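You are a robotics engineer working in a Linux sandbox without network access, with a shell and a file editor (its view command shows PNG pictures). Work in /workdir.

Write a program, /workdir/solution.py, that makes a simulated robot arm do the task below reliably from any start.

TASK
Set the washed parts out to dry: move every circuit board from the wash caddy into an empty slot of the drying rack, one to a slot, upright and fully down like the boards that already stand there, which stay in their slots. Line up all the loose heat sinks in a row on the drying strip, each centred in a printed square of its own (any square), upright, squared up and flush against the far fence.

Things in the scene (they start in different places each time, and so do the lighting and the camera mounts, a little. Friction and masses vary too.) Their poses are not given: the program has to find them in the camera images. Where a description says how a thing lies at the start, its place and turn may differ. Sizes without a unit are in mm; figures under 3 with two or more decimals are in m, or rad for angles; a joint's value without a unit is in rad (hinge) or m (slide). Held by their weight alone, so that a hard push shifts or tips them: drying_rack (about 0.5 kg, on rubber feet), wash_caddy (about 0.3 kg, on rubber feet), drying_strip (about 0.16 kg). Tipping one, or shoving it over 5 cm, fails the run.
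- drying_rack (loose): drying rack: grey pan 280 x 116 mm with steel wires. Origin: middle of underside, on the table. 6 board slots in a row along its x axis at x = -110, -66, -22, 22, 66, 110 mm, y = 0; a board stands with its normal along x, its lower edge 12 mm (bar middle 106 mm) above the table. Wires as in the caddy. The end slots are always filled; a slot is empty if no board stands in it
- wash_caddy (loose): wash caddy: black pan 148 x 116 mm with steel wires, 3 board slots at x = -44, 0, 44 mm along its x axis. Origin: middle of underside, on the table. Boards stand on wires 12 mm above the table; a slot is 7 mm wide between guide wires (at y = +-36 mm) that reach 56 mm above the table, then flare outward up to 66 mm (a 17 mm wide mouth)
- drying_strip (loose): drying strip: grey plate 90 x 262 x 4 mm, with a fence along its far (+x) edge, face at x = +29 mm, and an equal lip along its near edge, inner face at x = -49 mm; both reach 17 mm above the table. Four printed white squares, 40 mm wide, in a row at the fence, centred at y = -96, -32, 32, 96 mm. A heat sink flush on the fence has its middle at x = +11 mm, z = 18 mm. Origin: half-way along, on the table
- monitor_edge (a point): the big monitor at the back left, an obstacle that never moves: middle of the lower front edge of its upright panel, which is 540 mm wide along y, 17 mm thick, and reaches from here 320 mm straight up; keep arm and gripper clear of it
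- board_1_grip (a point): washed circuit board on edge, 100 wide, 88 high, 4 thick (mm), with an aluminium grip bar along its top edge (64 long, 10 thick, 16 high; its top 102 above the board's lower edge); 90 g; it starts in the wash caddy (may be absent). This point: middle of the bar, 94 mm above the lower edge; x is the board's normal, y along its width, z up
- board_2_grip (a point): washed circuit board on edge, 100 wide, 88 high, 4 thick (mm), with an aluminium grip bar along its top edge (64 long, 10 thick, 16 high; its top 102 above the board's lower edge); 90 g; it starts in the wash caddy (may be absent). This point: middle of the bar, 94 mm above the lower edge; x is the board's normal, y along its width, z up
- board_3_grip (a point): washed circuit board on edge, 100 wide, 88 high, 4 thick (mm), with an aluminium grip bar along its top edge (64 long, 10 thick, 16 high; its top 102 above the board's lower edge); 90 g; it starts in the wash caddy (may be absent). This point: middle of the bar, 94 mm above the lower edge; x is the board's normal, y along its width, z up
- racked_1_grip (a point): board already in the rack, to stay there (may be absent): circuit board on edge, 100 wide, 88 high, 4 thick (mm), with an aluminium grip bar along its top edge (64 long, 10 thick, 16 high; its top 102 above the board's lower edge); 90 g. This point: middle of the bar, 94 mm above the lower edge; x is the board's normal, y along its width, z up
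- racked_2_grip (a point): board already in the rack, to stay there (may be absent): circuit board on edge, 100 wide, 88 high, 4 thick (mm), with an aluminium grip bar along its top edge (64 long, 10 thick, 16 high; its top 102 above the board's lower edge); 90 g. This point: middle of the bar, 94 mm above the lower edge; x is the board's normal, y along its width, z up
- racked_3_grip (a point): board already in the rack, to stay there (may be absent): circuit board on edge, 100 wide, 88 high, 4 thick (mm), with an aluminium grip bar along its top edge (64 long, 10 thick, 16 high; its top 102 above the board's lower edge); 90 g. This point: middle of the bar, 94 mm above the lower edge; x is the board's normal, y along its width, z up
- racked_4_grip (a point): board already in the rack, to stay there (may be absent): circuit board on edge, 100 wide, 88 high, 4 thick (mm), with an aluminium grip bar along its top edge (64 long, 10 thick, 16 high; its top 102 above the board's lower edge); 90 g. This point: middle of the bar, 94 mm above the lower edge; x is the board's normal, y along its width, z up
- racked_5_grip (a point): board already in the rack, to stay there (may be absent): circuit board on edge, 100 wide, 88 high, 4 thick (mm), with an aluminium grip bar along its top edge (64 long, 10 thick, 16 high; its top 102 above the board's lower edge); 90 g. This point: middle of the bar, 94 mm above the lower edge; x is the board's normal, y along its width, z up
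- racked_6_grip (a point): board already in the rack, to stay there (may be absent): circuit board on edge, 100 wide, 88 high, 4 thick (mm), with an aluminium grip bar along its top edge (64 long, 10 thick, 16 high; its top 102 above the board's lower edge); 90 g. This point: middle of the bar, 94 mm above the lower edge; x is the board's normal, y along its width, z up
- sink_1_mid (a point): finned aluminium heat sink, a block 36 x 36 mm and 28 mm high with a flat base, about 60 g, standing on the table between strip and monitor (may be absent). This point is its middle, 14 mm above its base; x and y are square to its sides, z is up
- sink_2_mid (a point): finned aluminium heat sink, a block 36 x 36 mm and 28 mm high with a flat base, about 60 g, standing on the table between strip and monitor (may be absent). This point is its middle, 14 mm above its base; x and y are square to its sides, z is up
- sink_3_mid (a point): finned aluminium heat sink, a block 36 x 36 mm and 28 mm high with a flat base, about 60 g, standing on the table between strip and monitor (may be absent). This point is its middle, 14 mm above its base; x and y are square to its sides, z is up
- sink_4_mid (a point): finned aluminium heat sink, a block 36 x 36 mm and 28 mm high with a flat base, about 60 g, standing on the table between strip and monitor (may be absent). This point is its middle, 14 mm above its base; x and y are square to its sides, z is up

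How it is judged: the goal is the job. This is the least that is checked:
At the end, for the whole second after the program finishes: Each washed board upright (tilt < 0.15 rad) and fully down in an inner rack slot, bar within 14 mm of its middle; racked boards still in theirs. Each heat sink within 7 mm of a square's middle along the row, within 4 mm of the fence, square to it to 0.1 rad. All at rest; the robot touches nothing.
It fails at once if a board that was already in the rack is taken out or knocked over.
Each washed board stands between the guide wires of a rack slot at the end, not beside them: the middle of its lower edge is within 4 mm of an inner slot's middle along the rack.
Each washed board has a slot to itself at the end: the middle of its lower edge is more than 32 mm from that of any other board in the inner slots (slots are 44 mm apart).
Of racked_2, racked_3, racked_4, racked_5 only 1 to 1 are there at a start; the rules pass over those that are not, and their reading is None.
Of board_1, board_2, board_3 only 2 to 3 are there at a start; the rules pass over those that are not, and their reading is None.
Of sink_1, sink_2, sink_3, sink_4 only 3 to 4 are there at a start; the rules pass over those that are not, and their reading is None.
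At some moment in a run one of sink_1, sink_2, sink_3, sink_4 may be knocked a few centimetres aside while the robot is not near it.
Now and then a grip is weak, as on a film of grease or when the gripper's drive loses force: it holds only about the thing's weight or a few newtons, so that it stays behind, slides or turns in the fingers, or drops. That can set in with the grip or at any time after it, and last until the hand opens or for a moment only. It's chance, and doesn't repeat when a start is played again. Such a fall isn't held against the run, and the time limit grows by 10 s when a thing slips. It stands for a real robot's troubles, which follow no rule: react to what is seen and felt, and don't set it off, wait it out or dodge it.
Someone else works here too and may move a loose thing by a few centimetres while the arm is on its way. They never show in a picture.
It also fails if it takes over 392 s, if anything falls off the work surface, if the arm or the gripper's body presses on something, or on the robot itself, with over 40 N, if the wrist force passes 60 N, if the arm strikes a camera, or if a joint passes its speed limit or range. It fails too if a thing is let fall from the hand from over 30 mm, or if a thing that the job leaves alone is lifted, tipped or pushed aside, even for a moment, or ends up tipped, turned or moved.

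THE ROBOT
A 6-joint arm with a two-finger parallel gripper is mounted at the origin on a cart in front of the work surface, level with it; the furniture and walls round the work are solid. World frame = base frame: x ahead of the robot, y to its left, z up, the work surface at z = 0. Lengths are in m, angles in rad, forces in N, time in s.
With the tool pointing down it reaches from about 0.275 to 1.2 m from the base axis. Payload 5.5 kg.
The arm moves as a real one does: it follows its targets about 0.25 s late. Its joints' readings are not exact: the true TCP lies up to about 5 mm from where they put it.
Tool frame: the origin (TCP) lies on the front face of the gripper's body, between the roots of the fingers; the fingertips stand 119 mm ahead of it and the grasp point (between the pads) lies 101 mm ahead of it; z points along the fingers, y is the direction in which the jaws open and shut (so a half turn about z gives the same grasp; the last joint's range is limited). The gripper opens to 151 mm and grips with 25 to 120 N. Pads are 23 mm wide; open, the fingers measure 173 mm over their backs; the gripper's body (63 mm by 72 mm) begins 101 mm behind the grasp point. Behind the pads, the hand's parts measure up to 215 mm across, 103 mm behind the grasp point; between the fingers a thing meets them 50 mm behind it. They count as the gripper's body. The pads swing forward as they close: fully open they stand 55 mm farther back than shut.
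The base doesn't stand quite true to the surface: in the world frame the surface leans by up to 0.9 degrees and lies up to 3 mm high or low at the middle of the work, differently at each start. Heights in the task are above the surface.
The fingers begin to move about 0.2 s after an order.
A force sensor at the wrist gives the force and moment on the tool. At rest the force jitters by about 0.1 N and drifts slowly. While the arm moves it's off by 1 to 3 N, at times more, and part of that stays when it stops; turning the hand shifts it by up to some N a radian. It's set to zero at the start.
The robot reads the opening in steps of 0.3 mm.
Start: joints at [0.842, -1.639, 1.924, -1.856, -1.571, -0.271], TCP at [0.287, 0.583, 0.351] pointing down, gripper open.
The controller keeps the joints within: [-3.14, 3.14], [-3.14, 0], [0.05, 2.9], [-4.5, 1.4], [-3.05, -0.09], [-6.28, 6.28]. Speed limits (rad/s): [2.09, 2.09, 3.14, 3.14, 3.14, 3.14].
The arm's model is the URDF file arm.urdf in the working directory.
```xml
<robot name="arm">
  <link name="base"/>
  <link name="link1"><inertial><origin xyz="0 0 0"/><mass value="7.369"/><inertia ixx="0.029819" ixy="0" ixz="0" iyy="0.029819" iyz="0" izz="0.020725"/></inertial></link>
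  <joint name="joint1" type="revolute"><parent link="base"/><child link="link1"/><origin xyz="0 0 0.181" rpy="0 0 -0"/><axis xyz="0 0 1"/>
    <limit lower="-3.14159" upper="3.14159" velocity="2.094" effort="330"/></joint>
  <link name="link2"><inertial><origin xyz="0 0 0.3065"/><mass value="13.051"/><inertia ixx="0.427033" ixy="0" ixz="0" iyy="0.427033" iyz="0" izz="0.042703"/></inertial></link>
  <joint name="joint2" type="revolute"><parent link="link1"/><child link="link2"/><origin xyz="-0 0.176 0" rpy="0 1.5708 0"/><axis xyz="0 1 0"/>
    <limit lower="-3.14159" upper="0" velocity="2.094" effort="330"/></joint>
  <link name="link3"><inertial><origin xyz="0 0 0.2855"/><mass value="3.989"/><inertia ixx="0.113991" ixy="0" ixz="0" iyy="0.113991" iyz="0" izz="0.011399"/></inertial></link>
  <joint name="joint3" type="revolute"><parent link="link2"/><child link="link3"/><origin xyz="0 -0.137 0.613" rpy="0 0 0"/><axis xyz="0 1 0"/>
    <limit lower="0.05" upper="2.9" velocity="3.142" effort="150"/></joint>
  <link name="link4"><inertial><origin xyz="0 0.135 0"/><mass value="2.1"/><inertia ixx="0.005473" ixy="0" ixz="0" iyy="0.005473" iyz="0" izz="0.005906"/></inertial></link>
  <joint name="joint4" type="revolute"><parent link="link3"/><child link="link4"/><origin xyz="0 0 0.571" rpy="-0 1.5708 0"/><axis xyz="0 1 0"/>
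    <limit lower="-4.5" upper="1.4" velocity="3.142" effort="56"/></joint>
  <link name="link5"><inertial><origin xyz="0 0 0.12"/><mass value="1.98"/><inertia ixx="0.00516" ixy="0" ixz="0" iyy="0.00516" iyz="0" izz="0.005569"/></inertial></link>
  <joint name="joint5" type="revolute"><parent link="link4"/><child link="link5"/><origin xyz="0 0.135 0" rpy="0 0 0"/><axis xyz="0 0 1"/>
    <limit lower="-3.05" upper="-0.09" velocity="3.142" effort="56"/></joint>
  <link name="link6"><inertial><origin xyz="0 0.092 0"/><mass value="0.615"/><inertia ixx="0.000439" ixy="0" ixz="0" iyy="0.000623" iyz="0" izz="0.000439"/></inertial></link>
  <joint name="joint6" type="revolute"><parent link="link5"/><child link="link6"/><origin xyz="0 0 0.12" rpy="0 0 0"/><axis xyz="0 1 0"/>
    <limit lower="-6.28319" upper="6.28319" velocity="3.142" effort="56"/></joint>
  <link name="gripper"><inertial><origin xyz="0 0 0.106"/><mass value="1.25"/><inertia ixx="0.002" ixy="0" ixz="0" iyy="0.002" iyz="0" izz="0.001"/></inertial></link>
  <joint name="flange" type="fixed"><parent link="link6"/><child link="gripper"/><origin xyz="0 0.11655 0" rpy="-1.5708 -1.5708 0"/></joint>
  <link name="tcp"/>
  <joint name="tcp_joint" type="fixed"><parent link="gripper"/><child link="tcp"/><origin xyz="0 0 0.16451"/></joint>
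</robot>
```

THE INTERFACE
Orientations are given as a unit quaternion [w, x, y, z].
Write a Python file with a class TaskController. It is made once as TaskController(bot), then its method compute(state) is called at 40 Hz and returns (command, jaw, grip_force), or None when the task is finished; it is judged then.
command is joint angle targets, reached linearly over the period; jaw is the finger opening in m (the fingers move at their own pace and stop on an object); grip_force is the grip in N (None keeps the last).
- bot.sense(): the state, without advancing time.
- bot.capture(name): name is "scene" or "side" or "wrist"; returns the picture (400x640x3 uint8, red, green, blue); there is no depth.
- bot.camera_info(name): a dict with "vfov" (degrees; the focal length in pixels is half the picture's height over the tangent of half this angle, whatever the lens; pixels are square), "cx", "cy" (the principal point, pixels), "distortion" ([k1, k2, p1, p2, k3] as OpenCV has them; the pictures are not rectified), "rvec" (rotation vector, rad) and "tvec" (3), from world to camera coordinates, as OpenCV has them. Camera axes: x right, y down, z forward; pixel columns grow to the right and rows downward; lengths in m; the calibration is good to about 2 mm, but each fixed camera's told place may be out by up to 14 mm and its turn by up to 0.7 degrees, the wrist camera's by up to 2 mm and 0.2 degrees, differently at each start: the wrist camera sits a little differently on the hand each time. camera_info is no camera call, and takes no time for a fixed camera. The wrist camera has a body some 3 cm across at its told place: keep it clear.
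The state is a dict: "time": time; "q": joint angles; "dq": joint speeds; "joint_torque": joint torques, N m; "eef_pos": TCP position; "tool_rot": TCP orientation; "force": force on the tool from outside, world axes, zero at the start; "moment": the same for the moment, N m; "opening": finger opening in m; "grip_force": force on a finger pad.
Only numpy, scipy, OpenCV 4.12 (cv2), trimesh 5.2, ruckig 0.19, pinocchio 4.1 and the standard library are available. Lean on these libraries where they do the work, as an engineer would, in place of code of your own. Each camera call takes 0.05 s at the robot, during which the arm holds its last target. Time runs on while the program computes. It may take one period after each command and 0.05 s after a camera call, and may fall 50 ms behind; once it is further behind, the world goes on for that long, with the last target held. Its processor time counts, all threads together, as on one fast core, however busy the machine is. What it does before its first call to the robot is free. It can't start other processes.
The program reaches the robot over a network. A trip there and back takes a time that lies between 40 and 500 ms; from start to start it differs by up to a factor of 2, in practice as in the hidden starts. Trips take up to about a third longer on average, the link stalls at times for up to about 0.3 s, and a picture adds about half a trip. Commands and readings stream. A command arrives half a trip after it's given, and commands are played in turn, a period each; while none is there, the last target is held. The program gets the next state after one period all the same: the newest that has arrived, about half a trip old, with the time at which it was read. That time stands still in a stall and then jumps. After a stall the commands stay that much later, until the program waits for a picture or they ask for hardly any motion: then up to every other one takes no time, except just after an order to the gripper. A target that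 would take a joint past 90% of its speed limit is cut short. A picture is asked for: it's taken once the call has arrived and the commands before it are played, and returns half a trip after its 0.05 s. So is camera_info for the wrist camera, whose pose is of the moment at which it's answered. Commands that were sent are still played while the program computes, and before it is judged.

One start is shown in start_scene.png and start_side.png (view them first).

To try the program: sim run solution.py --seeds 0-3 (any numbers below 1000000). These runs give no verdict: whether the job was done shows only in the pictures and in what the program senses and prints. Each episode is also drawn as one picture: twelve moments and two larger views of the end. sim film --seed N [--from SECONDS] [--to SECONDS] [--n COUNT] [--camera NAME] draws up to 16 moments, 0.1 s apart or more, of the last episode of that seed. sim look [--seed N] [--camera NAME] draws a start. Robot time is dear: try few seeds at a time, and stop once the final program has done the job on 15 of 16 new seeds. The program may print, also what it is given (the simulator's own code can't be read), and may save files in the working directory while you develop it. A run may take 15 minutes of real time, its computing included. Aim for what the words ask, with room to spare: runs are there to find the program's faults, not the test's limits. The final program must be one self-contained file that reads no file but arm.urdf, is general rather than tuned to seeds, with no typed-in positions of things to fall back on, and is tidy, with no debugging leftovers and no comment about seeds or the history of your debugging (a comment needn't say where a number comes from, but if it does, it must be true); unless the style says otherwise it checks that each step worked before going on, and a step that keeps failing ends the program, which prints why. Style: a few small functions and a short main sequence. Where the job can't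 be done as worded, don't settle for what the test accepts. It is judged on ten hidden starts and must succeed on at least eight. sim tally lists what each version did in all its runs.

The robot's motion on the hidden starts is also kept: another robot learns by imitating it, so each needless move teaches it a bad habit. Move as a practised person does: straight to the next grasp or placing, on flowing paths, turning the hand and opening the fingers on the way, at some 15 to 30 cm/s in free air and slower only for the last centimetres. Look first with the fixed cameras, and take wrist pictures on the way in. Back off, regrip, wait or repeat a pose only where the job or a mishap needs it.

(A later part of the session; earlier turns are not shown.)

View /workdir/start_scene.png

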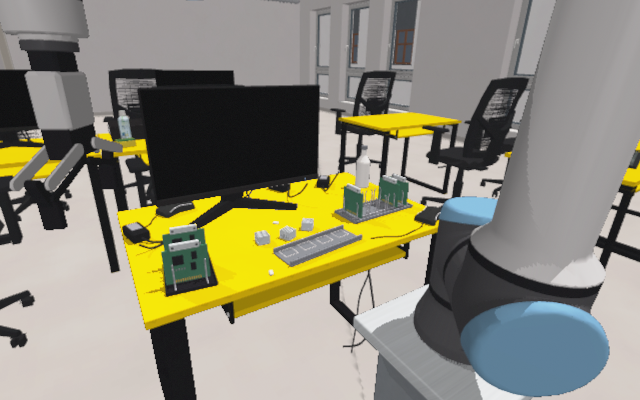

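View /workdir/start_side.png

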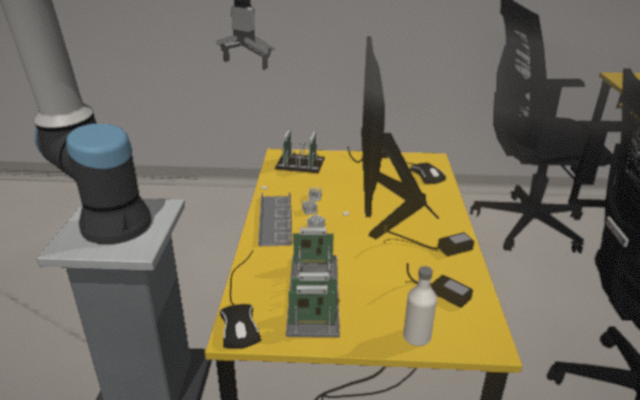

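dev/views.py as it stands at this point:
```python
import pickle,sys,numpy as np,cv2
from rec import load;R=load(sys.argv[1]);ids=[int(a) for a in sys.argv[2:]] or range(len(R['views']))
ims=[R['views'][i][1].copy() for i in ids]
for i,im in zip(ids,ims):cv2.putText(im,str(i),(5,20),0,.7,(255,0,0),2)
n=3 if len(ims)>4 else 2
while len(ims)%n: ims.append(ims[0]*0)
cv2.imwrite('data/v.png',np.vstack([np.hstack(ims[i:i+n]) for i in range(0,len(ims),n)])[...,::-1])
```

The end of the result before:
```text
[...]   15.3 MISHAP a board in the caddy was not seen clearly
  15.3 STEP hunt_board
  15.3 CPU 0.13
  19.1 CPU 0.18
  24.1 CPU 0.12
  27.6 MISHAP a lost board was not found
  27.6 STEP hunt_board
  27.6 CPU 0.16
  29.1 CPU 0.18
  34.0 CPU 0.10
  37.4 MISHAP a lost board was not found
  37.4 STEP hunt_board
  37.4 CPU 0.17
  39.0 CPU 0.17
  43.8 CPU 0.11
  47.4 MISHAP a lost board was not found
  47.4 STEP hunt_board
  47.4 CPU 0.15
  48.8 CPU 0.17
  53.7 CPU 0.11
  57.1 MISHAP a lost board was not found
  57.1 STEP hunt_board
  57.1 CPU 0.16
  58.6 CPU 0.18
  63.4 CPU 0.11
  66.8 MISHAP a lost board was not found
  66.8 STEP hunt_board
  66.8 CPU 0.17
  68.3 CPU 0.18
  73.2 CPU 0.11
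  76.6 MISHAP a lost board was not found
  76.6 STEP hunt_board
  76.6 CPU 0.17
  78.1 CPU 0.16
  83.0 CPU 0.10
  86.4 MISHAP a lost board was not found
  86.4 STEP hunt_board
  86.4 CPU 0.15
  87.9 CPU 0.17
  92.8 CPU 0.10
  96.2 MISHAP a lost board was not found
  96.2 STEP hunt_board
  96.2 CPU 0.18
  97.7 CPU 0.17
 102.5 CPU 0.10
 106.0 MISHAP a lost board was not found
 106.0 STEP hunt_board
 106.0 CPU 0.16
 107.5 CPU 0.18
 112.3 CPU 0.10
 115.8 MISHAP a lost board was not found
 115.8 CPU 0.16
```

```bash
cd /workdir; cut -c1-300 data/run_22498116.txt | sed -n 1,50p; echo; tail -25 data/run_22498121.txt | cut -c1-400; python dev/views.py 22498116 2 3 4 5; cp data/v.png data/v1.png; python dev/views.py 22498121 9 10 11 12 13 14 15 16
```

View /workdir/data/v1.png

View /workdir/data/v.png

```text
   0.1 VIEW 0
   0.1 VIEW 1
   0.1 world [452.2 382.0 0.0 | 0.000 0.000 -0.075] [588.1 -227.1 0.0 | 0.000 0.000 1.425] [0, 5, 2] [463.7 111.9 0.0 | 0.000 0.000 -0.125] [705.0 175.0 105.0 | 0.000 0.000 0.000] [569.3 262.2 14.0 | 0.000 0.000 -0.300] [557.8 50.0 14.0 | 0.000 0.000 -0.300] [553.2 191.0 14.0 | 0.000 0.000 -0.300] [
   0.1 STEP fetch_board
   0.1 route 0.000 0.030
   0.1 CPU 0.68
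   3.1 look lag 0.08 [452.3 381.9 271.8 | -3.142 0.000 1.496]
   3.1 VIEW 2
   3.1 caddy [466.1 366.0 1.5 | 0.001 -0.001 -0.066] 0.986 was [452.2 382.0 0.0 | 0.000 0.000 -0.075] [(0, 0.08, False), (1, 0.67, True), (2, 0.83, True)]
   3.1    boards {0: '[0.2 -0.9 -0.0 | -0.000 0.000 -0.003]', 1: '[-1.2 1.5 -0.0 | -0.000 -0.012 -0.001]', 2: '[-0.6 -2.1 -0.1 | -0.002 -0.027 0.005]'}
   3.1   sinks [569.3 262.2 14.0 | 0.000 0.000 -0.300] [557.8 50.0 14.0 | 0.000 0.000 -0.300] [553.2 191.0 14.0 | 0.000 0.000 -0.300] [554.1 -33.6 14.0 | 0.000 0.000 0.000]
   3.1 route 0.000 0.020
   3.1 CPU 0.16
   5.3 grip True True 0 0.009 [0.768 0.231 2.901] [465.5 367.4 208.3 | 3.141 -0.001 1.505]
   5.3 STEP rack_board
   5.3 route 0.000 0.023
   8.9 look lag 0.13 [578.5 -292.5 331.7 | 3.141 -0.000 2.996]
   8.9 VIEW 3
   8.9   held firm [0.3 -0.5 0.0 | -0.001 0.000 0.001] 0.751 loose [-1.1 -0.2 3.7 | -0.001 -0.010 0.001] 0.815
   8.9 rack [620.7 -259.6 -2.0 | 0.002 -0.001 1.443] 0.955 was [588.1 -227.1 0.0 | 0.000 0.000 1.425] [(0, 0.87, True), (1, 0.03, False), (2, 0.99, None), (3, 0.17, False), (4, 0.12, False), (5, 0.78, True)]
   8.9    boards {0: '[0.1 1.9 -0.0 | -0.001 0.023 -0.009]', 2: '[-1.0 0.6 -0.0 | -0.000 0.004 -0.001]', 5: '[-0.9 3.0 -0.1 | -0.003 -0.045 0.014]'}
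   8.9 CPU 0.31
  11.4 put True [-1.011  0.816 -1.342] 0.009 26.284
  11.9 STEP fetch_board
  11.9 route 0.000 0.020
  15.3 look lag 0.07 [422.0 368.8 273.3 | 3.141 -0.001 1.505]
  15.3 VIEW 4
  15.3 caddy [466.5 366.0 1.5 | 0.005 0.001 -0.068] 0.941 was [466.1 366.0 1.5 | 0.001 -0.001 -0.066] [(0, 0.08, False), (1, 0.17, False), (2, 0.86, True)]
  15.3    boards {0: '[-0.2 0.5 -0.0 | 0.000 -0.001 0.002]', 2: '[-0.9 -1.9 -0.1 | -0.003 -0.041 0.002]'}
  15.3 MISHAP a board in the caddy was not seen clearly
  15.3 STEP hunt_board
  15.3 route 0.000 0.030
  15.3 CPU 0.13
  19.1 look lag 0.24 [630.1 -325.4 356.9 | 3.142 -0.000 -3.141]
  19.1 VIEW 5
  19.1   around caddy 0.000 0 [0.0 0.0 -0.0 | -0.000 0.000 0.000]
  19.1   around rack 1.000 153 [0.5 0.4 0.0 | -0.000 -0.000 0.000]
  19.1   around strip 0.000 0 [0.0 0.0 0.0 | 0.000 0.000 -0.000]
  19.1 rack [620.3 -259.1 -1.6 | 0.000 -0.004 1.443] 1.000 was [620.3 -259.1 -1.9 | 0.002 -0.001 1.443] [(0, 0.94, True), (1, 0.96, True), (2, 0.8, True), (3, 0.06, False), (4, 0.23, False), (5, 0.83, True)]
  19.1    boards {0: '[0.2 1.6 -0.1 | -0.000 0.017 -0.004]', 1: '[-3.0 4.0 -0.1 | -0.000 -0.037 -0.001]', 2: '[-0.5 0.2 -0.1 | -0.000 -0.020 0.004]', 5: '[-0.8 2.6 -0.1 | -0.005 -0.050 0.010]'}
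  19.1 route 0.000 0.030
  19.1 CPU 0.18
  22.0 look lag 0.07 [563.0 102.0 359.1 | 3.142 0.000 -3.142]
  22.0 VIEW 6
  22.0   around caddy 1.000 70 [-0.6 3.2 0.0 | -0.000 -0.000 0.003]
  22.0   around rack 1.000 61 [-2.2 -2.1 0.0 | -0.000 -0.000 -0.003]
  22.0   around strip 1.000 124 [24.6 -15.6 -0.0 | 0.004 0.001 0.034]
  22.0 route 0.000 0.030
  24.1 look lag 0.06 [486.5 366.1 360.3 | -3.142 0.000 -3.142]
  24.1 VIEW 7

  59.3 route 0.000 0.021
  60.6 look lag 0.09 [472.7 27.7 289.9 | -3.142 0.000 -3.136]
  60.6 VIEW 15
  60.6   fins 0.7923144 12 -31 1.571
  60.6   fins 0.77777183 12 -96 1.571
  60.6   fins 0.64790404 9 26 0.000
  60.6   sink True [458.8 -5.2 18.4 | 0.002 0.005 1.577] 0.889 209
  60.6   sink True [459.1 -69.4 18.8 | 0.003 0.004 1.582] 0.894 233
  60.6   sink True [454.5 58.9 17.6 | -0.005 0.002 -0.007] 0.756 199
  60.6   sinks [458.8 -5.2 18.4 | 0.002 0.005 1.577] [459.1 -69.4 18.8 | 0.003 0.004 1.582] [454.5 58.9 17.6 | -0.005 0.002 -0.007]
  60.6 strip [447.1 27.0 0.0 | -0.008 0.002 0.005] 0.858 ['[11.5 -32.4 18.2 | 0.001 -0.003 1.572]True', '[11.5 -96.6 18.1 | 0.001 -0.004 1.577]True', '[7.6 31.7 17.8 | 0.003 0.000 -0.012]False']
  60.6 STEP fetch_sink
  60.6 route 0.000 0.030
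  60.6 CPU 0.14
  61.9 look lag 0.04 [454.5 59.0 254.2 | -3.142 0.000 3.134]
  61.9 VIEW 16
  61.9   around caddy 0.998 85 [0.0 -1.2 -0.1 | 0.000 0.000 -0.005]
  61.9   around rack 1.000 61 [-0.8 -0.3 0.0 | 0.000 0.000 -0.002]
  61.9   around strip 0.986 146 [0.7 0.0 0.0 | -0.000 0.000 0.000]
  61.9   fins 0.7871629 12 -32 1.571
  61.9   fins 0.76547647 12 -97 1.571
  61.9   fins 0.50604784 12 38 0.000
  61.9   sink True [458.5 58.8 18.3 | -0.008 0.003 0.006] 0.762 163
  61.9   sinks [458.5 58.8 18.3 | -0.008 0.003 0.006] [459.4 -5.2 18.5 | 0.003 0.005 1.578] [459.8 -69.4 18.9 | 0.003 0.004 1.583]
  61.9 MISHAP a heat sink is not where it was
```

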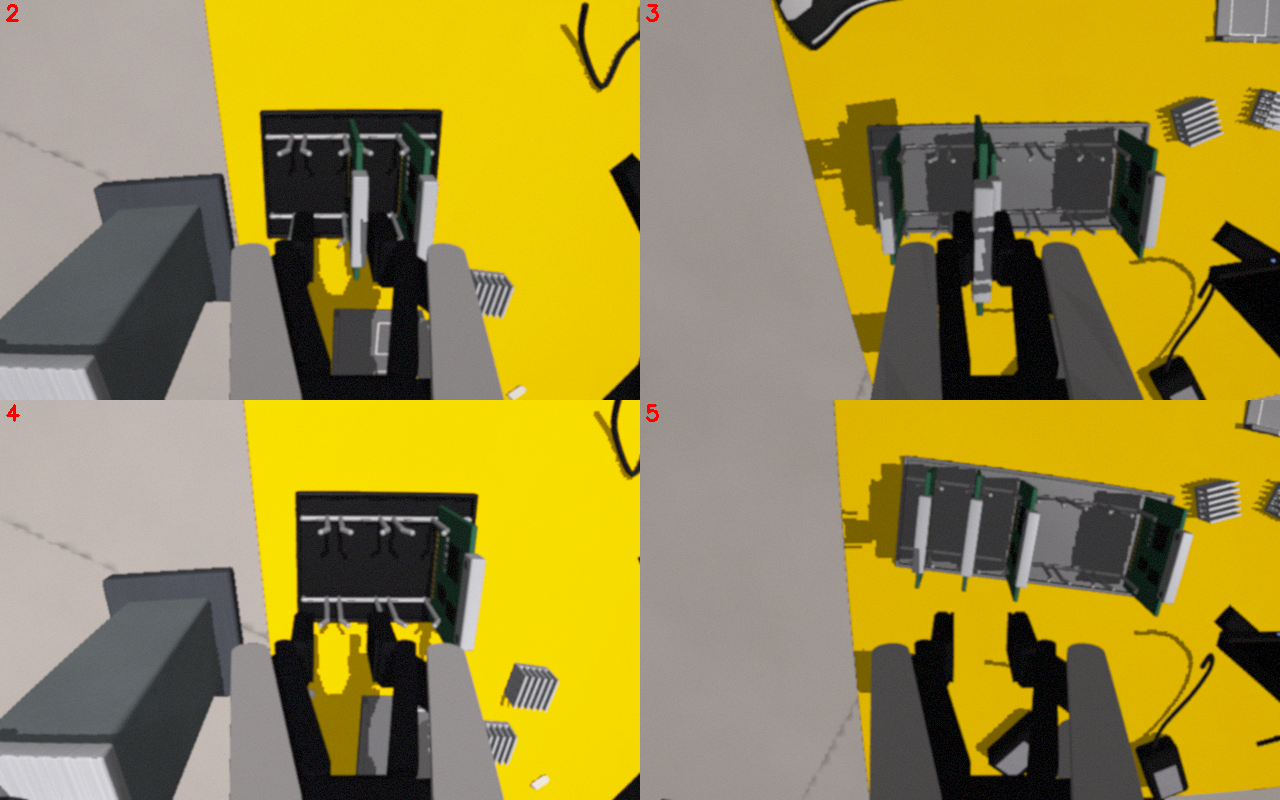

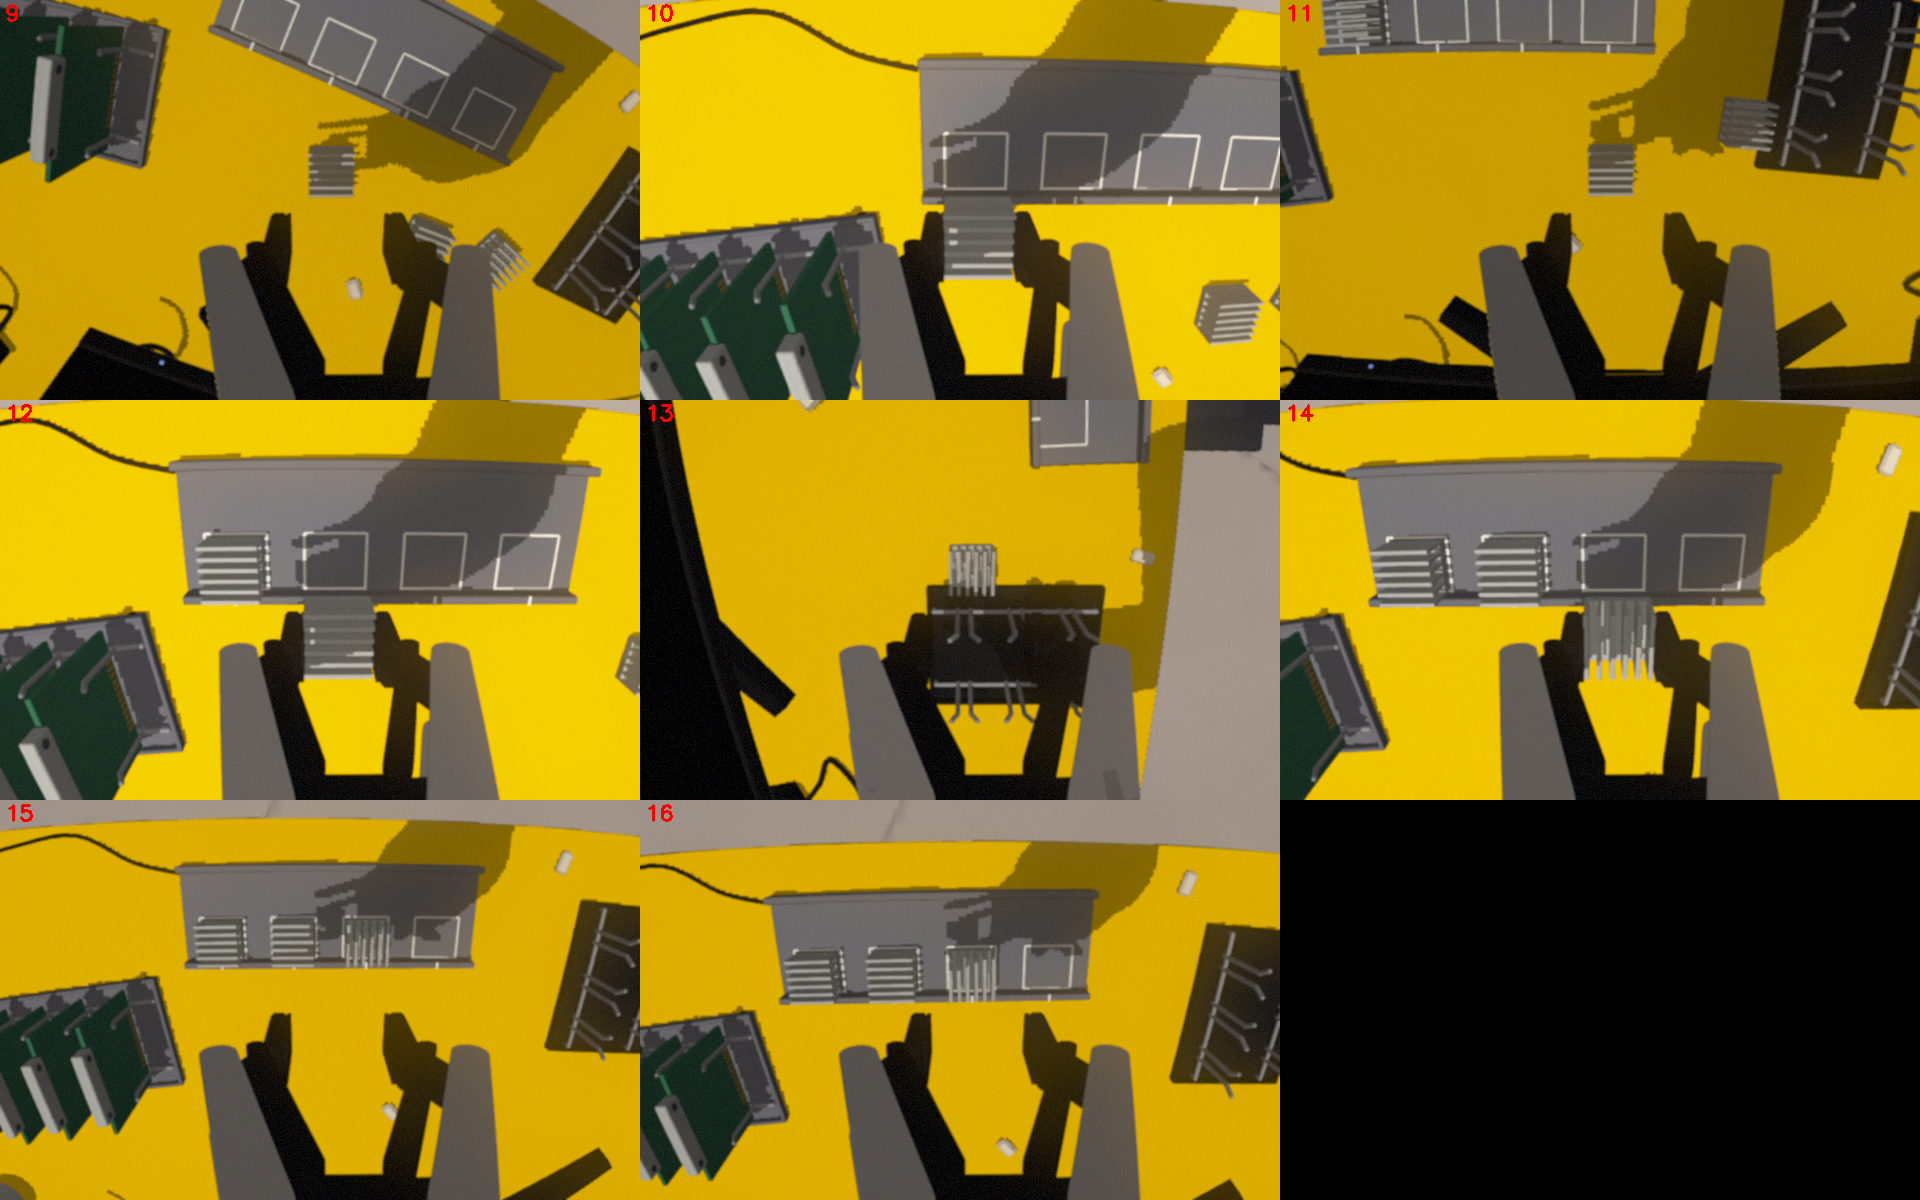

